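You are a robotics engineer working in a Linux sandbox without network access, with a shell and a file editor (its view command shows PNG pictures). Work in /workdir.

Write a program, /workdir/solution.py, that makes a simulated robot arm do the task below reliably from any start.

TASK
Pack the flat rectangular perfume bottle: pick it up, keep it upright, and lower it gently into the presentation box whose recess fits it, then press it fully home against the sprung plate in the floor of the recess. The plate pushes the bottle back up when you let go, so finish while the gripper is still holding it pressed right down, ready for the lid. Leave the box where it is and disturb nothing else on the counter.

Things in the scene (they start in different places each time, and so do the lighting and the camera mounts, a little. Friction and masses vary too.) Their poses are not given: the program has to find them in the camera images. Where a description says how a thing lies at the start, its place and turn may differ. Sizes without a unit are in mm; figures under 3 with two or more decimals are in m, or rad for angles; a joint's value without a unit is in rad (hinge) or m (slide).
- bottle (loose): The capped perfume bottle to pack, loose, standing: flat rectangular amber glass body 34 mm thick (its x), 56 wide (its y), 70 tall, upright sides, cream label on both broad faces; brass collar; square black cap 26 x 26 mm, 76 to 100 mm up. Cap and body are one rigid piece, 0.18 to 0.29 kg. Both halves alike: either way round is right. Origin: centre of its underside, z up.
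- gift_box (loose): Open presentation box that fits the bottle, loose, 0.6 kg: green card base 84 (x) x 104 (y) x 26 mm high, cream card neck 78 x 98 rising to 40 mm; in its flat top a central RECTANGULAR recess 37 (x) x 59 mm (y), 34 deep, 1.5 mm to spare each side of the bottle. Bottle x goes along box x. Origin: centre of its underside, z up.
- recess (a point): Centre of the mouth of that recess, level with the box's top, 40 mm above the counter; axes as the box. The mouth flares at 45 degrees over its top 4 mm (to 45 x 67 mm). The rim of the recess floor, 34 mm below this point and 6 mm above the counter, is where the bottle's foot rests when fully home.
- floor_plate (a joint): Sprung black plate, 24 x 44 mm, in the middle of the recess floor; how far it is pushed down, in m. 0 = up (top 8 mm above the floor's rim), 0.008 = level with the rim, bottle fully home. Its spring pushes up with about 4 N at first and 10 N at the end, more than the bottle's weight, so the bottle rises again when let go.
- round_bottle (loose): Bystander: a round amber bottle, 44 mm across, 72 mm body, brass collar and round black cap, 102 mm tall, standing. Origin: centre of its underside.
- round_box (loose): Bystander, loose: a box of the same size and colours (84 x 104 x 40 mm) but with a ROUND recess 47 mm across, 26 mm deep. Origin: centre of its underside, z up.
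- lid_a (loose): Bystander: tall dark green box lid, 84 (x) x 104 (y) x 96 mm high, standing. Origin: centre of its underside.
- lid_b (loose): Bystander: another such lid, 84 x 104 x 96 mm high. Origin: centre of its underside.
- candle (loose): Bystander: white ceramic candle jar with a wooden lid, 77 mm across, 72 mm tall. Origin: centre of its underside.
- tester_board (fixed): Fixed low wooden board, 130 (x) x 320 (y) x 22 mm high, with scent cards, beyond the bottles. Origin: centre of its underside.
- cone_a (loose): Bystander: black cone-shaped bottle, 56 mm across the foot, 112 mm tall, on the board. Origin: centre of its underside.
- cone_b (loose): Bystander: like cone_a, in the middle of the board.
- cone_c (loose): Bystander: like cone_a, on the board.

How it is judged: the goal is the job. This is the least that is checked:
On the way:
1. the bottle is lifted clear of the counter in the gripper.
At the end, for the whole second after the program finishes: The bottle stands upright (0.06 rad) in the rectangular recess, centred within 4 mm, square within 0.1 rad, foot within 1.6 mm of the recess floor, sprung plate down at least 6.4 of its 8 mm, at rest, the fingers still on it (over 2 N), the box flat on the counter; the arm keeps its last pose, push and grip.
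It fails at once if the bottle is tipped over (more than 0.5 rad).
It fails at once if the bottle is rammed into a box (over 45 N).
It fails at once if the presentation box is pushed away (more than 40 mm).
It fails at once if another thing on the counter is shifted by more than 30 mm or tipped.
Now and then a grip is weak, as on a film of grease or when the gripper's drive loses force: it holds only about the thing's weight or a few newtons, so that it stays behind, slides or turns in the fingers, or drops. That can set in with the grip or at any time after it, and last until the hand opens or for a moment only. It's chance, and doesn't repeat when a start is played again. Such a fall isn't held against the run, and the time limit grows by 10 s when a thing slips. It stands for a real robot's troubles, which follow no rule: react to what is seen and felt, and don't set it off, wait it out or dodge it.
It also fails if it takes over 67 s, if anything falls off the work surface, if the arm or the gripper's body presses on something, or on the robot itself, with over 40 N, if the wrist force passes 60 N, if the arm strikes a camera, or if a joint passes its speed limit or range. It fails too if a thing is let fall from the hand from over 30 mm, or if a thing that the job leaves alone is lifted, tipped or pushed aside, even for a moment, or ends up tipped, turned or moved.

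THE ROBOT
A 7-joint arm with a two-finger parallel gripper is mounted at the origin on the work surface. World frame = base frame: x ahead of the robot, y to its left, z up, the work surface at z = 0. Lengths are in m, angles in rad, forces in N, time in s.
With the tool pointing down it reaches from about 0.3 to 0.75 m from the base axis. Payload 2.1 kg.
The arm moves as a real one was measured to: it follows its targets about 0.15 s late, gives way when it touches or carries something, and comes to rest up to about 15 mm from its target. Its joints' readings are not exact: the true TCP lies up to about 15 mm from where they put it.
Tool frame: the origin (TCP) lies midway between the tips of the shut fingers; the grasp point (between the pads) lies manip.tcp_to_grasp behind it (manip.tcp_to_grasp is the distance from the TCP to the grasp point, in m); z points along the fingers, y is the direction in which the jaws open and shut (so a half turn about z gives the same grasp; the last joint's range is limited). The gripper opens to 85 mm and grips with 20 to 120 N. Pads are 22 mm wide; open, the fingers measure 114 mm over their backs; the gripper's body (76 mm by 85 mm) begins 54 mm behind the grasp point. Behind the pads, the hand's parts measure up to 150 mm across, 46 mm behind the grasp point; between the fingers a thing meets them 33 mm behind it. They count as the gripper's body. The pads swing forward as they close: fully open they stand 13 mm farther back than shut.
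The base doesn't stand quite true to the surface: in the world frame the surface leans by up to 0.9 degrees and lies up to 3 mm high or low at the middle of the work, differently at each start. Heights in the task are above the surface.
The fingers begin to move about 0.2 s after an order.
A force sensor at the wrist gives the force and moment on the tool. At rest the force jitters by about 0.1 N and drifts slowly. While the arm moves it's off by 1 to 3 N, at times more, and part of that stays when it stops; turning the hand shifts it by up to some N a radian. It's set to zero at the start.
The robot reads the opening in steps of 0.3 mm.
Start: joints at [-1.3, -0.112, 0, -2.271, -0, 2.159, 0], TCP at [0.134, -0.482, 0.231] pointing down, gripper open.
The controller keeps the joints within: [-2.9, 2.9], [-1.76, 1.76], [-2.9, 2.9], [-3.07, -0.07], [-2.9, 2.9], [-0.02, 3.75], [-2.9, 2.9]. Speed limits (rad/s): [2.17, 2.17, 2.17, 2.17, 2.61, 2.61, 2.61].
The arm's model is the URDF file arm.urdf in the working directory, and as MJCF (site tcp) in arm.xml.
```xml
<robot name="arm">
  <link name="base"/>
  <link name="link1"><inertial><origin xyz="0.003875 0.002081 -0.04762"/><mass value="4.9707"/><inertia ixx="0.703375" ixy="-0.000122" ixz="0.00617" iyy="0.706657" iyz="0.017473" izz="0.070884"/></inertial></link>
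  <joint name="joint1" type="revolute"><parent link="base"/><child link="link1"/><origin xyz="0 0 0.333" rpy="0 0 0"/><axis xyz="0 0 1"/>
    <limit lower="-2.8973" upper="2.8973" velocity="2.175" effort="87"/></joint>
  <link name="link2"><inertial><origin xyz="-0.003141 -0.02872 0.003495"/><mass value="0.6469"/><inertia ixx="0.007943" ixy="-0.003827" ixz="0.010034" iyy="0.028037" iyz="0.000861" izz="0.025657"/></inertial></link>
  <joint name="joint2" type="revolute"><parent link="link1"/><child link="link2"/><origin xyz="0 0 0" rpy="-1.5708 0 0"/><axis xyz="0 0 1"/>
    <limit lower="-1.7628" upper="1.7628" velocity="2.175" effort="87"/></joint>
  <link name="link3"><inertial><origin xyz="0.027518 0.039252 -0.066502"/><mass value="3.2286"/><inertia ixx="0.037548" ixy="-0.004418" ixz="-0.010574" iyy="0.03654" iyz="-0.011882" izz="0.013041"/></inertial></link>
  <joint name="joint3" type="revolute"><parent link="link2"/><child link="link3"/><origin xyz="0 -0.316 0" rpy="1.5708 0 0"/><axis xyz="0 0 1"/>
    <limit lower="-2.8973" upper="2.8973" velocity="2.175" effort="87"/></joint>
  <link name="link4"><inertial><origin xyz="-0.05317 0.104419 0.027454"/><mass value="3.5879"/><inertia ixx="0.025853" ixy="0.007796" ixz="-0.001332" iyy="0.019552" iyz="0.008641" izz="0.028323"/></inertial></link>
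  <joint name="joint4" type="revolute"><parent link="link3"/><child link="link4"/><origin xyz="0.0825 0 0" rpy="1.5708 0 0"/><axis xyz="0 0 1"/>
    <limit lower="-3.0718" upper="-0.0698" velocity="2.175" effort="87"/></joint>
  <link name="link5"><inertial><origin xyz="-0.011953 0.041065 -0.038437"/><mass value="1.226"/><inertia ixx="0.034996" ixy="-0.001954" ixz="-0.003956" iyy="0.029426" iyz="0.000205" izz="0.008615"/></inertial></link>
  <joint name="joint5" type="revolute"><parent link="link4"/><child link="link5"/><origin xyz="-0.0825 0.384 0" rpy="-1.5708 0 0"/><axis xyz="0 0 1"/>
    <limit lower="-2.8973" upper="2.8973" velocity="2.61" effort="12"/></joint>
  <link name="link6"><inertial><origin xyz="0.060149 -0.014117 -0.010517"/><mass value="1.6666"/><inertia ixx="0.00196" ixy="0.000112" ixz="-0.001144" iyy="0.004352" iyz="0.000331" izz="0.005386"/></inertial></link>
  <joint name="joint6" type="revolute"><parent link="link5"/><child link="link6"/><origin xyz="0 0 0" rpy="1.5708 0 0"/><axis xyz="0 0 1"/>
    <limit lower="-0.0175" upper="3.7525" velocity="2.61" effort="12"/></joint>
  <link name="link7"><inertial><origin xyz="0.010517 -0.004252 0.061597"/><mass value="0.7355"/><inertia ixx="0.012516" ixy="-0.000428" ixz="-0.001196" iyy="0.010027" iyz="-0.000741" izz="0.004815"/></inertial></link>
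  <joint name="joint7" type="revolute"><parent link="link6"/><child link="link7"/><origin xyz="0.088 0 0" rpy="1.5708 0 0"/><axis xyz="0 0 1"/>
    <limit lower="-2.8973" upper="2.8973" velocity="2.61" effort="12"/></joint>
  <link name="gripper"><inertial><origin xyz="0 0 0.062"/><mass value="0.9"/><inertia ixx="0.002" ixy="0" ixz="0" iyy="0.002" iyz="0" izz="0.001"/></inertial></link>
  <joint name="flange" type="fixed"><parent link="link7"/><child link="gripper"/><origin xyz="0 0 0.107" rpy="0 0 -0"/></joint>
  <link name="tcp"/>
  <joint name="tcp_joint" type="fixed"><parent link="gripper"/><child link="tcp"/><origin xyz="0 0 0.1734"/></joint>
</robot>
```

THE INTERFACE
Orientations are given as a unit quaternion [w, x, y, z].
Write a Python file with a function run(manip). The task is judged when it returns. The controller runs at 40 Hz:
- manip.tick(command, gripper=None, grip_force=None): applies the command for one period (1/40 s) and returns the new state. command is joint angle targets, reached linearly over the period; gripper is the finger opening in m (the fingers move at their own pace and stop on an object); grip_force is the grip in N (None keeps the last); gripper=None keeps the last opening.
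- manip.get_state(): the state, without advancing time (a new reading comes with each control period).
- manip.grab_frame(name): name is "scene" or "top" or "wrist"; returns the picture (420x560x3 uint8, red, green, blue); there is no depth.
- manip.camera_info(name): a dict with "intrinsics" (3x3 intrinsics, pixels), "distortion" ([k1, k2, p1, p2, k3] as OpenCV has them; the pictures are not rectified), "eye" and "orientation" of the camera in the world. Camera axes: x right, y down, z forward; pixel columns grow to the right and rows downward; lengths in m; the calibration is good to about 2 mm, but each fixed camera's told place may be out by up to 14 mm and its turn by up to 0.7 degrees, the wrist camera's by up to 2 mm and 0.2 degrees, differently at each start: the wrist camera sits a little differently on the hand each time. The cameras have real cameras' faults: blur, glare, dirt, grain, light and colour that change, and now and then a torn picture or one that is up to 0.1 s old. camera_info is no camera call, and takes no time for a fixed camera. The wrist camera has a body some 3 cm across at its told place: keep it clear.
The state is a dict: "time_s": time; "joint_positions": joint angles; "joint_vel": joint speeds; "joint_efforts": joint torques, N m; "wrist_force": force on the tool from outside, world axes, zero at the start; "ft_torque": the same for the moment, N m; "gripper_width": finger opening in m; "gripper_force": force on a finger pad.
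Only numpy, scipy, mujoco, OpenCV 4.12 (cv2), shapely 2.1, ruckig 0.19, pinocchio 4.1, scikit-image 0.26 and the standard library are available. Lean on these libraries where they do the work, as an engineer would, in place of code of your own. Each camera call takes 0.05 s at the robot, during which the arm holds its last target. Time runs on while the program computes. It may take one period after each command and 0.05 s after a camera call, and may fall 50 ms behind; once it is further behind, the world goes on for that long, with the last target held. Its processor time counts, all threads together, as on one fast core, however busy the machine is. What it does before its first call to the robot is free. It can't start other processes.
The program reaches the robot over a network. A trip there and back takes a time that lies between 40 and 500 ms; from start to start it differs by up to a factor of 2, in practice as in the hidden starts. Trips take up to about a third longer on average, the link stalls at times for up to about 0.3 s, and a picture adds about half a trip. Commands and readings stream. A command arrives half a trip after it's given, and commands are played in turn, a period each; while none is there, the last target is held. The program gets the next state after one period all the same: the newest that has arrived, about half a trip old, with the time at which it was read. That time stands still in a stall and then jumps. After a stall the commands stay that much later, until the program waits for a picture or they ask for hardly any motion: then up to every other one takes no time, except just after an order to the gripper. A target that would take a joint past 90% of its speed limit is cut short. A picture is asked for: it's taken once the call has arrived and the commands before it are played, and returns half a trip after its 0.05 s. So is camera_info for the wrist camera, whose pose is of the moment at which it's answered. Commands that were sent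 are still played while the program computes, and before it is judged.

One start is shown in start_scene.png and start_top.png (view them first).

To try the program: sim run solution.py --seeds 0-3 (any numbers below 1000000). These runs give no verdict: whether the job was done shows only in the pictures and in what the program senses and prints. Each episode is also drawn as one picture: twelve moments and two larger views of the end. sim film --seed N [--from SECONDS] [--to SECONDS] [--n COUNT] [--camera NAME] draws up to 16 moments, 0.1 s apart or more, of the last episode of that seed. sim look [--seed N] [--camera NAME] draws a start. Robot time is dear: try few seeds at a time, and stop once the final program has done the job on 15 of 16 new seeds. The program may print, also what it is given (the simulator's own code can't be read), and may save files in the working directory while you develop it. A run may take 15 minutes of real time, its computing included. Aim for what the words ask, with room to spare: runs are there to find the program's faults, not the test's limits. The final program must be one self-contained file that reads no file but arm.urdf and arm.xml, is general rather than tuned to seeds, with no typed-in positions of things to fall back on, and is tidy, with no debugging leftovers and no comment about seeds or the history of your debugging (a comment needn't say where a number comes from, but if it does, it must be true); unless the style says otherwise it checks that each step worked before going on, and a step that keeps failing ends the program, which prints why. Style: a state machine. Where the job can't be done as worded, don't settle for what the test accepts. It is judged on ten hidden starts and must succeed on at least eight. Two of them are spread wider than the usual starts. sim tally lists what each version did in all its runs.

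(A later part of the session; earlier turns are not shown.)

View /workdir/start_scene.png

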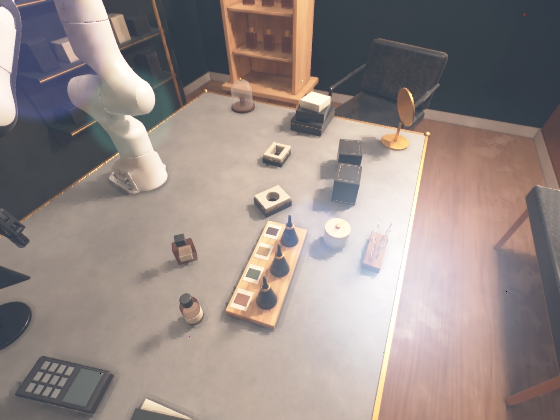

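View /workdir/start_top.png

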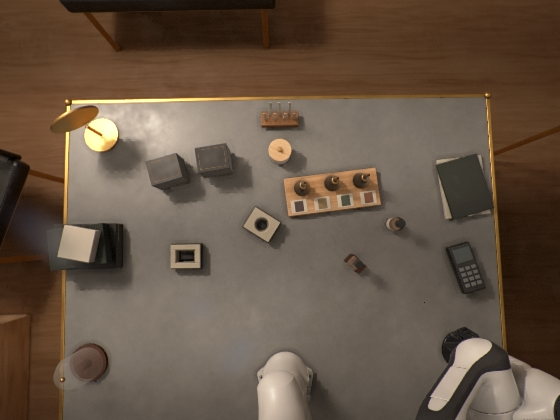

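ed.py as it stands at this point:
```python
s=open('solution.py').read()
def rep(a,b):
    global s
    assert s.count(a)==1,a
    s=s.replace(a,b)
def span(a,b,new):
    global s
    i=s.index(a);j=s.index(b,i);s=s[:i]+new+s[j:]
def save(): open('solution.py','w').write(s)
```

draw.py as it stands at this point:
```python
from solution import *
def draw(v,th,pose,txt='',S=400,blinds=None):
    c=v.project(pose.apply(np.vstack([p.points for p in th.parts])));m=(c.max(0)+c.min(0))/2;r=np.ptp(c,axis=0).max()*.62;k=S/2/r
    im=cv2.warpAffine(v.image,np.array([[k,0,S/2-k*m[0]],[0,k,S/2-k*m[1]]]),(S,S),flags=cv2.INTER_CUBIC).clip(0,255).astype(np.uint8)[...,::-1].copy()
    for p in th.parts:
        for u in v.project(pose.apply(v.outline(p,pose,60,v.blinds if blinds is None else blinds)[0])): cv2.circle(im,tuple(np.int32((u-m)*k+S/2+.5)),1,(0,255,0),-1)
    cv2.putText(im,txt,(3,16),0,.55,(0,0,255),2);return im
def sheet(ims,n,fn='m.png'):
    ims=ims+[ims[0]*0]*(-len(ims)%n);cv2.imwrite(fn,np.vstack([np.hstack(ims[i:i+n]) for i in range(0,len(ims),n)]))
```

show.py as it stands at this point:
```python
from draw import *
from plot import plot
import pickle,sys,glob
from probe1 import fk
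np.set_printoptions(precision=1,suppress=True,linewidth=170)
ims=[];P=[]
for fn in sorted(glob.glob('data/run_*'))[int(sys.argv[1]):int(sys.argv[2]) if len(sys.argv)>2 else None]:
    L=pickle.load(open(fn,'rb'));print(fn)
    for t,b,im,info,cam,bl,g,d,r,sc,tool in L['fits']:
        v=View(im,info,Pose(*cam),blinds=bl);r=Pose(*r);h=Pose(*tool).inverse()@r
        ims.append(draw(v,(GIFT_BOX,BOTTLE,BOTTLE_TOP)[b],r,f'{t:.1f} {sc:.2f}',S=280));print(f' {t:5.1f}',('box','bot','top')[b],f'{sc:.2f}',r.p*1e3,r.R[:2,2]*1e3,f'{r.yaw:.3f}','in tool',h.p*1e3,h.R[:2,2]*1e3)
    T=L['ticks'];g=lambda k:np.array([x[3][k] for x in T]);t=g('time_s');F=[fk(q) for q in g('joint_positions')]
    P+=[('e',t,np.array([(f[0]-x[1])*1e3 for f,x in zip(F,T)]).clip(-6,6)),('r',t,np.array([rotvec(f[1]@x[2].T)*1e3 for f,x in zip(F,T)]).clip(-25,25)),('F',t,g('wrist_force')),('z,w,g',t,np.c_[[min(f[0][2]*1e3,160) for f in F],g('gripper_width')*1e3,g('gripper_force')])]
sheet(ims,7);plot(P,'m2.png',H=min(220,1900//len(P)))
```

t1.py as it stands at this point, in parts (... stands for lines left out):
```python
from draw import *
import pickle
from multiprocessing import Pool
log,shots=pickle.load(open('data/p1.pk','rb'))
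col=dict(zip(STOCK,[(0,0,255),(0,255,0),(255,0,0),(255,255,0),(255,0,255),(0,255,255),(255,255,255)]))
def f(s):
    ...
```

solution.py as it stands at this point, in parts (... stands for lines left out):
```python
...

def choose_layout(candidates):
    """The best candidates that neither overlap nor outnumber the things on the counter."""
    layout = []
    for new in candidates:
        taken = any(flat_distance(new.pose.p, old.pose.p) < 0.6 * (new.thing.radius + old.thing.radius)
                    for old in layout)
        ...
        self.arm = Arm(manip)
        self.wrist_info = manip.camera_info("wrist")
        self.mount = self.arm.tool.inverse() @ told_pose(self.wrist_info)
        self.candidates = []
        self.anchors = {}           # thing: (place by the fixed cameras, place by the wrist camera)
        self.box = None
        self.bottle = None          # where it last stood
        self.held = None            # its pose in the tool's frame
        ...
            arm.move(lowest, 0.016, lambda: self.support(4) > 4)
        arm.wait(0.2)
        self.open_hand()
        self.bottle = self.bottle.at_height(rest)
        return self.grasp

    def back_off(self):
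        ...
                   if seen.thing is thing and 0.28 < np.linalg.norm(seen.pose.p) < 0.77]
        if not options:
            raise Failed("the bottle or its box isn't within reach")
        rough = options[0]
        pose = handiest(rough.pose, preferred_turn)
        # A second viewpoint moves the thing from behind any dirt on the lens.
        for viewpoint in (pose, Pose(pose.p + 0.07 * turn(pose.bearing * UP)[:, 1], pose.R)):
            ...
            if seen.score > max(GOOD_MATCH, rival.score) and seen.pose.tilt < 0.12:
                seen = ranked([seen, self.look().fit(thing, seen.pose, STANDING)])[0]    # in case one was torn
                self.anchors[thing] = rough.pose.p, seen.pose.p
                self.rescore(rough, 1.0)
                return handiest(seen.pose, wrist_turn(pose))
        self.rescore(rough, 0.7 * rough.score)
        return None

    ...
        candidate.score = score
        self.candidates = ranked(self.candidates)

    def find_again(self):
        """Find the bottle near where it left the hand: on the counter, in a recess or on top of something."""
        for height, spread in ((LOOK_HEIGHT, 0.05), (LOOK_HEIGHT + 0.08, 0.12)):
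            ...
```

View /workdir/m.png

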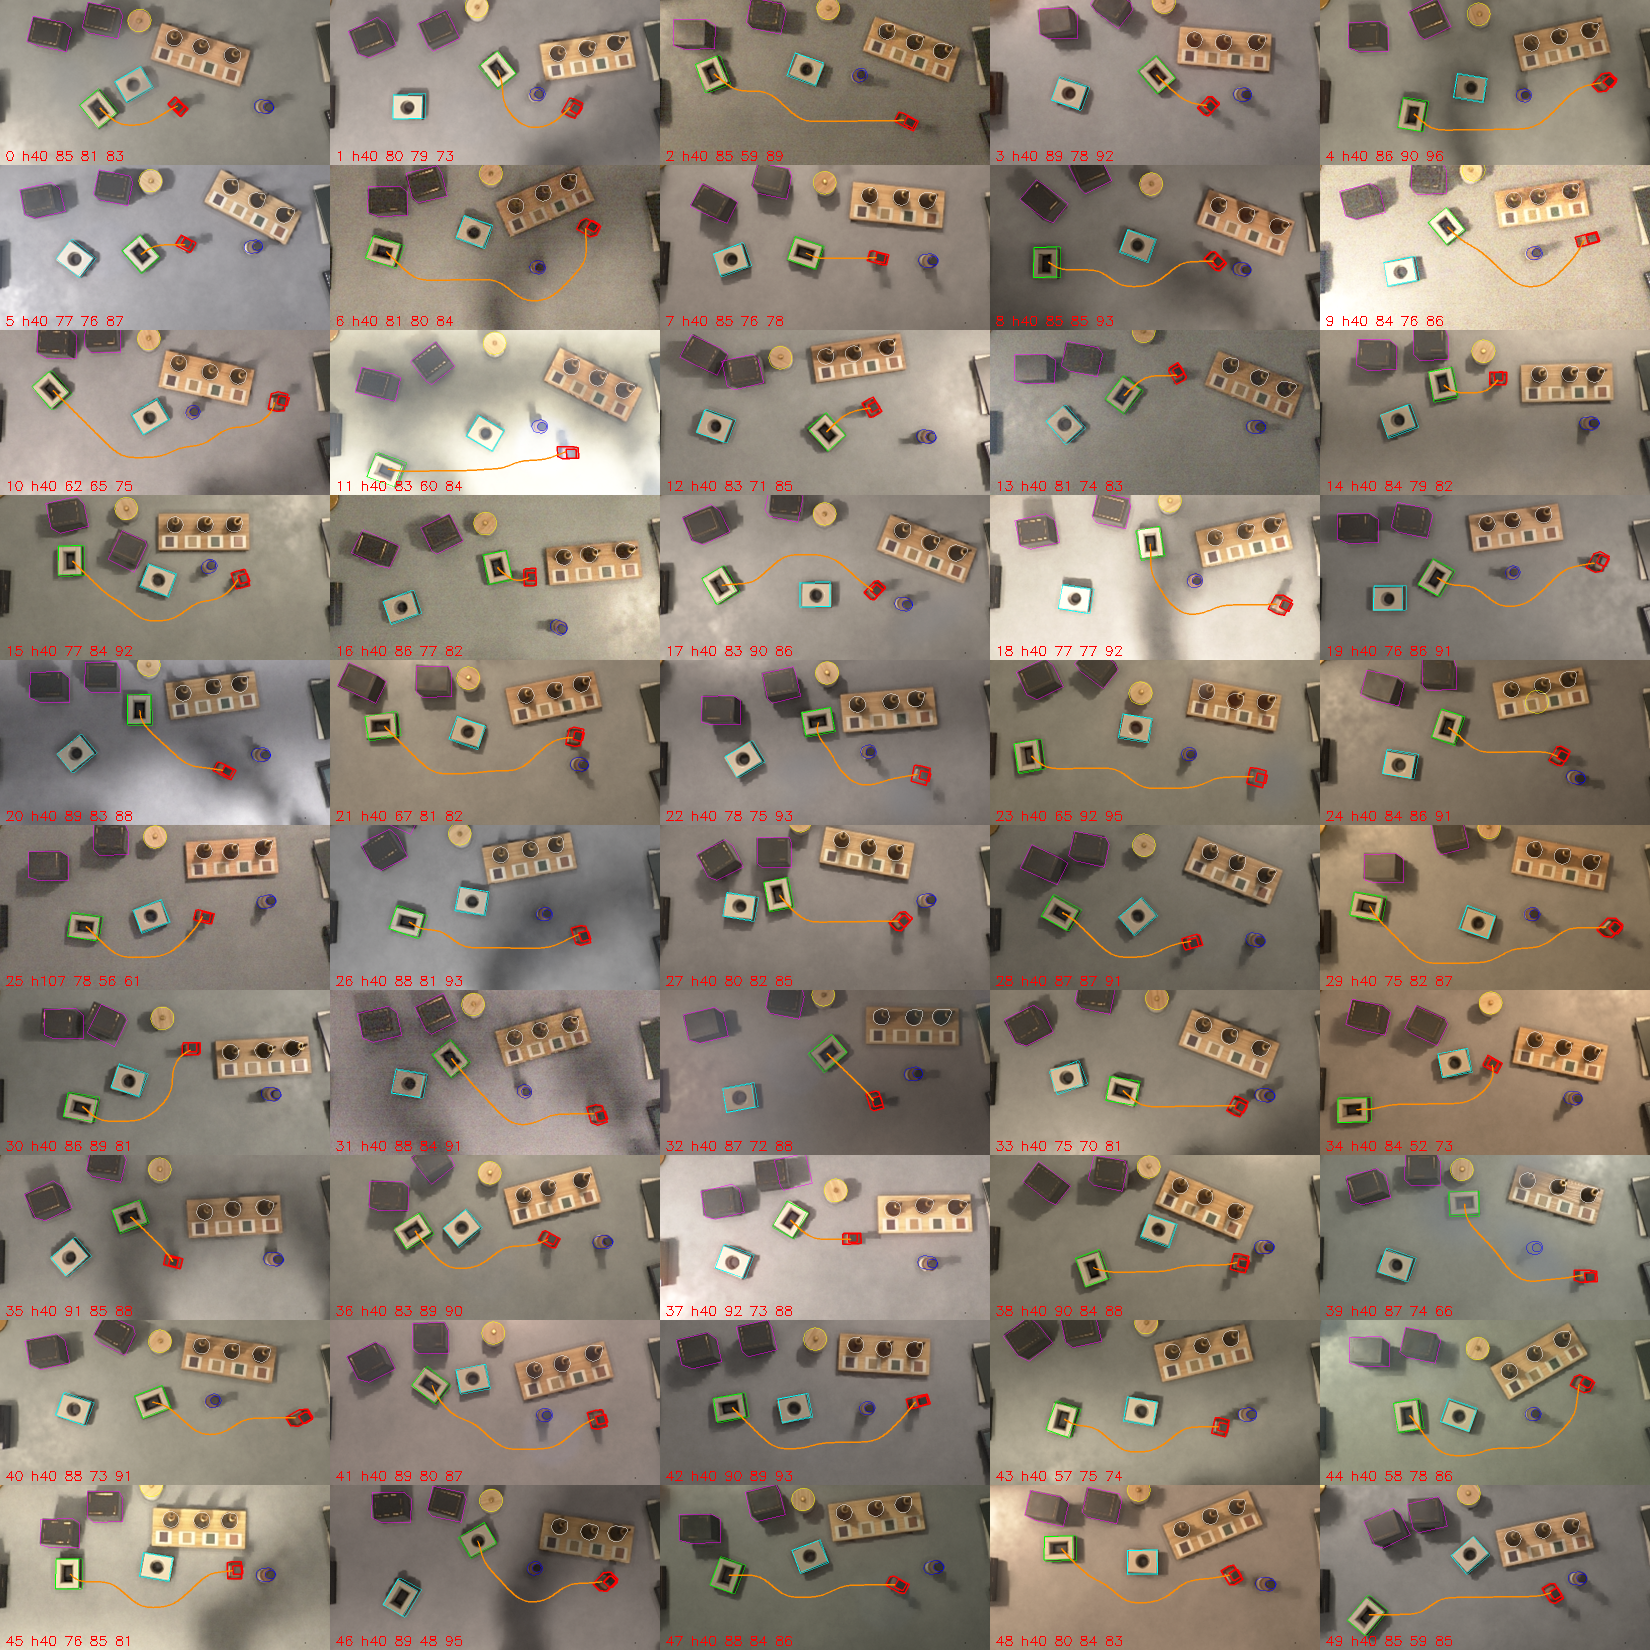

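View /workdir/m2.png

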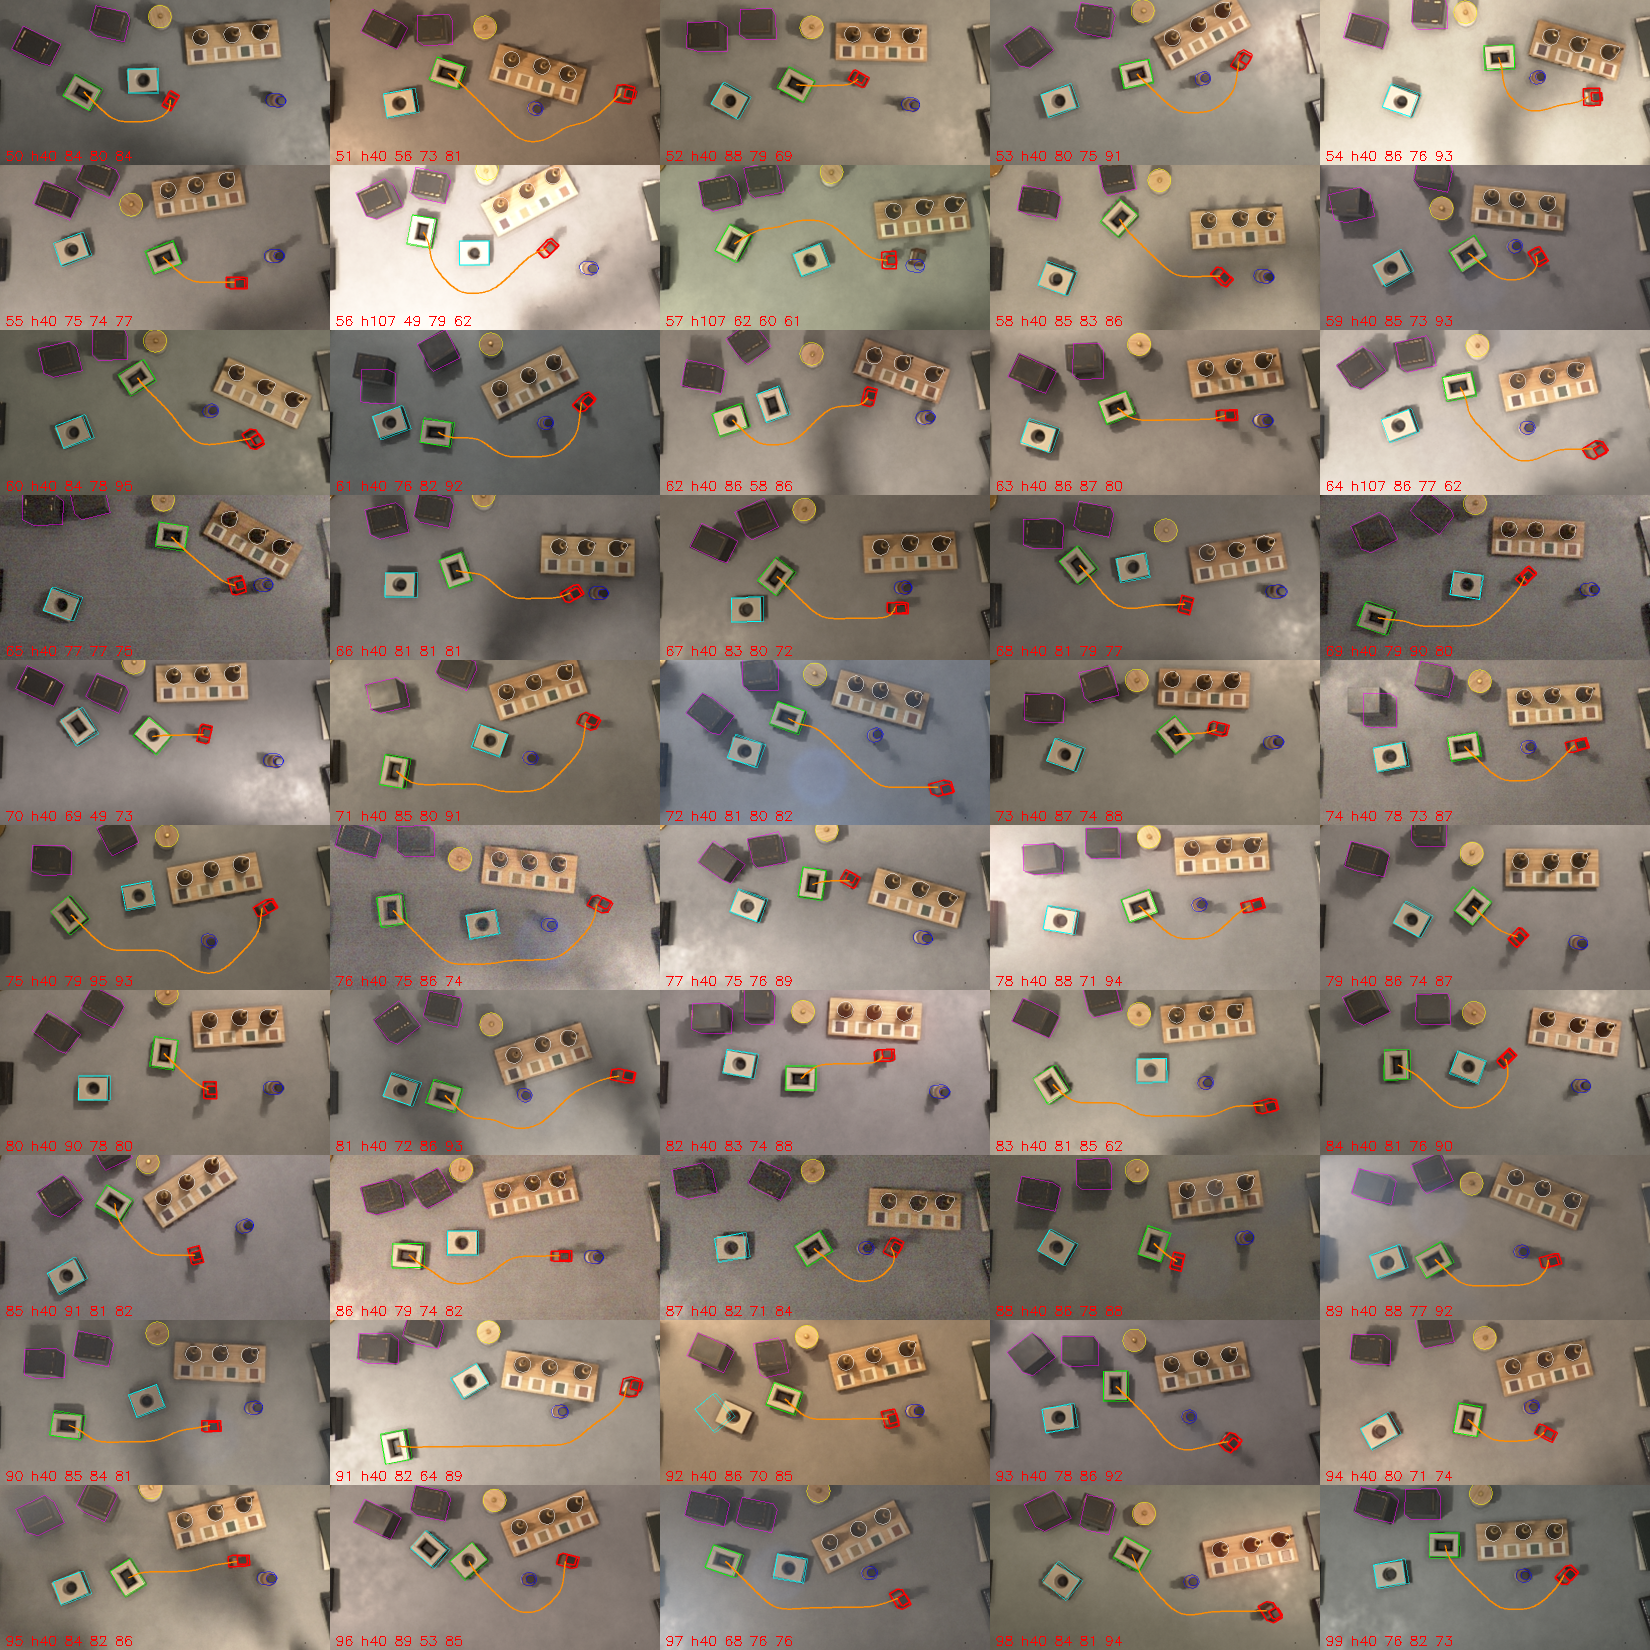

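```bash
cd /workdir; python3 - <<'E'
from ed import *
rep('''    layout = []
    for new in candidates:''','''    # The gift box picks first, because the round box's plainer outline fits both boxes.
    layout = [seen for seen in candidates if seen.thing is GIFT_BOX][:1]
    for new in candidates:''')
rep("        rough = options[0]\n","        rough = min(options, key=self.rejected.count)\n")
rep("                self.rescore(rough, 1.0)\n","                self.candidates.insert(0, rough)\n")
span("        self.rescore(rough, 0.7","    def find_again","        self.rejected.append(rough)\n        return None\n\n")
rep("        self.candidates = []\n","        self.candidates = []\n        self.rejected = []\n")
rep('''        self.bottle = self.bottle.at_height(rest)
''','''        if self.bottle.p[2] < rest + 0.025:     # no more than it can have slid in the fingers
            self.bottle = self.bottle.at_height(rest)
''')
save()
E
sed -i 's/ims=Pool.*/ims=Pool(4).map(f,range(100));sheet([cv2.resize(i[20:160,20:210],None,fx=1,fy=1) for i in ims],10)/' t1.py; OMP_NUM_THREADS=1 python3 t1.py; cp m.png m3.png
cat > t3.py <<'E'
from draw import *
import pickle
log,shots=pickle.load(open('data/p1.pk','rb'))
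for k,th,p in [(3,GIFT_BOX,[.51,.085,0]),(4,GIFT_BOX,[.51,.085,0]),(5,GIFT_BOX,[.51,.085,0]),(2,BOTTLE,[.44,-.36,0]),(2,BOTTLE,[.62,-.14,0]),(2,BOTTLE,[.35,-.2,0]),(3,BOTTLE,[.43,.2,0])]:
    _,f,i,s=shots[k];v=View(f,i,told_pose(i));r=v.search(th,np.array(p),.055,(-.006,.008));w=v.search(LOOKALIKE[th],r.pose.p,.015,(r.pose.p[2],),False);print('decoy',k,round(r.score,2),round(w.score,2))
E
python3 t3.py
cat > inj1.txt <<'E'
_S={}
def inject(P,g,f):
    a=P.arm;t=a.state['time_s']
    if a.holding and 'a' not in _S and flat_distance(a.reference.p,P.bottle.p)>.08: _S['a']=t;print('INJECT low force');return 0.0,25
    return g,f
E
cat > inj2.txt <<'E'
_S={}
def inject(P,g,f):
    a=P.arm;t=a.state['time_s']
    if a.holding and 'a' not in _S and flat_distance(a.reference.p,P.box.p)<.01 and P.foot_height()<.043: _S['a']=t;print('INJECT drop');return 0.032,20
    if 'a' in _S and 'b' not in _S and t>_S['a']+.7: _S['b']=1;a.holding=False;raise Dropped
    return g,f
E
cat solution.py wrap.txt inj1.txt > dev.py; sim run dev.py --seeds 8; cat solution.py wrap.txt inj2.txt > dev.py; sim run dev.py --seeds 9;  python3 show.py -2
```

View /workdir/m3.png

View /workdir/m2.png

```text
decoy 3 0.49 0.75
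decoy 4 0.45 0.83
decoy 5 0.52 0.71
decoy 2 0.66 0.88
decoy 2 0.36 0.19
decoy 2 0.07 0.05
decoy 3 0.77 0.29
seed 8: ran (35.67 s, 4.41 s of it while the program computed)
  peaks (forces smoothed over 0.04 s; joint_speed as a share of its limit): {'wrist_N': 17.05, 'joint_speed': 0.56}
  printed:
    data/run_1799216022_32762.pk
    [  6.3 s] match 0.81 (its round twin 0.55) at [0.457 0.348 0.007]
    [ 10.3 s] match 0.83 (its round twin 0.31) at [ 0.474 -0.241  0.006]
    [ 17.6 s] lifted, weight 2.6 N
    [ 17.6 s] carrying 0.63 m at 62 mm
    INJECT low force
    [ 26.0 s] over the recess: off by 0.2, 1.7 mm, -0.002 rad
    [ 34.1 s] pressing with 19.8 N: plate travel 8.3 mm, 0.3 mm of it in the last push; foot -1.9 mm over the floor, off centre by 2.3 mm, tilt 0.001 rad, grip 71 N
    [ 34.1 s] done: the bottle is held pressed home
seed 8 drawn, picture: /workdir/pics/film_9_8.png
1 run
seed 9: ran (41.23 s, 4.77 s of it while the program computed)
  peaks (forces smoothed over 0.04 s; joint_speed as a share of its limit): {'wrist_N': 18.59, 'joint_speed': 0.5}
  printed:
    data/run_1799216062_32892.pk
    [  5.8 s] match 0.71 (its round twin 0.35) at [0.6   0.114 0.005]
    [  9.7 s] match 0.85 (its round twin 0.39) at [ 0.536 -0.379  0.007]
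    [ 16.4 s] lifted, weight 2.4 N
    [ 16.4 s] carrying 0.63 m at 62 mm
    [ 24.4 s] over the recess: off by 1.2, -0.9 mm, 0.003 rad
    INJECT drop
    [ 26.8 s] the bottle slipped out of the fingers; next: back_off
    [ 39.7 s] pressing with 20.7 N: plate travel 8.3 mm, 0.2 mm of it in the last push; foot 0.2 mm over the floor, off centre by 2.1 mm, tilt 0.003 rad, grip 71 N
    [ 39.7 s] done: the bottle is held pressed home
seed 9 drawn, picture: /workdir/pics/film_10_9.png
1 run
data/run_1799216022_32762.pk
   6.3 box 0.81 [456.7 348.1   6.6] [-27.8  -9.3] 1.586 in tool [ 12.3  -9.  168.6] [-30.8   9.5]
  10.3 bot 0.83 [ 473.9 -240.8    5.8] [-7.5 19.4] 2.269 in tool [ -3.2  -8.3 167.8] [-4.9 22.7]
  13.1 bot 0.96 [ 473.9 -239.6    5.2] [-16.6  21. ] 2.272 in tool [ -1.    1.5 117.2] [5.9 7.1]
  17.6 bot 0.97 [ 474.6 -239.9   14.5] [-19.8  19.5] 2.266 in tool [-0.3  0.  78.5] [ 3.2 -2.4]
  26.0 top 0.96 [455.3 348.   56.2] [-30.2  -6.9] -1.557 in tool [-0.7  0.  78. ] [ 3.1 -2.4]
  26.0 box 0.59 [455.5 348.5   6.5] [-28.3  -7.5] -1.555 in tool [ -2.2  -0.1 127.7] [ 5.  -1.7]
  34.1 top 0.88 [452.8 346.1  12. ] [-27.4  -6.5] -1.556 in tool [-1.3  0.7 77. ] [ 3.1 -2.3]
data/run_1799216062_32892.pk
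   5.8 box 0.71 [600.3 114.5   5.1] [-19.8   8.2] 2.213 in tool [ -7.9   5.7 169.9] [ -6.5 -17.3]
   9.7 bot 0.85 [ 535.6 -378.9    7. ] [-5.9 22.8] 0.311 in tool [ 13.2   5.7 167.7] [-22.5  -0.2]
  11.7 bot 0.87 [ 535.4 -377.9    7.6] [ 0.2 28.8] -2.827 in tool [ -1.2  -0.4 114.8] [-9.6 -3.3]
  16.4 bot 0.96 [ 538.  -376.9   17.9] [-0.3 24.8] -2.830 in tool [-1.2 -1.8 77.9] [3.7 1.2]
  24.4 top 0.97 [598.6 114.4  55.6] [-19.7   9.3] -0.925 in tool [-1.4 -1.9 77.5] [3.7 1.2]
  24.4 box 0.64 [599.9 115.5   5.2] [-21.4   9.1] -0.929 in tool [ -0.4  -3.  127.9] [2.2 0.3]
  30.3 bot 0.77 [598.2 112.1  22.4] [-5.2 28.2] 2.193 in tool [ -4.2   0.9 152.6] [ 11.9 -25.5]
  30.3 top 0.72 [599.1 113.6  19.7] [-9.3 16.6] -0.956 in tool [ -2.6   0.3 155.3] [  1.7 -18.7]
  32.9 top 0.64 [599.4 115.4  19.8] [-18.1   8.4] -0.958 in tool [  0.1  -2.7 115.5] [-14.8  -0.4]
  39.7 top 0.91 [597.2 116.5  10.5] [-18.4   7.7] -0.958 in tool [-0.1 -1.8 78.5] [-0.8  1.5]
```

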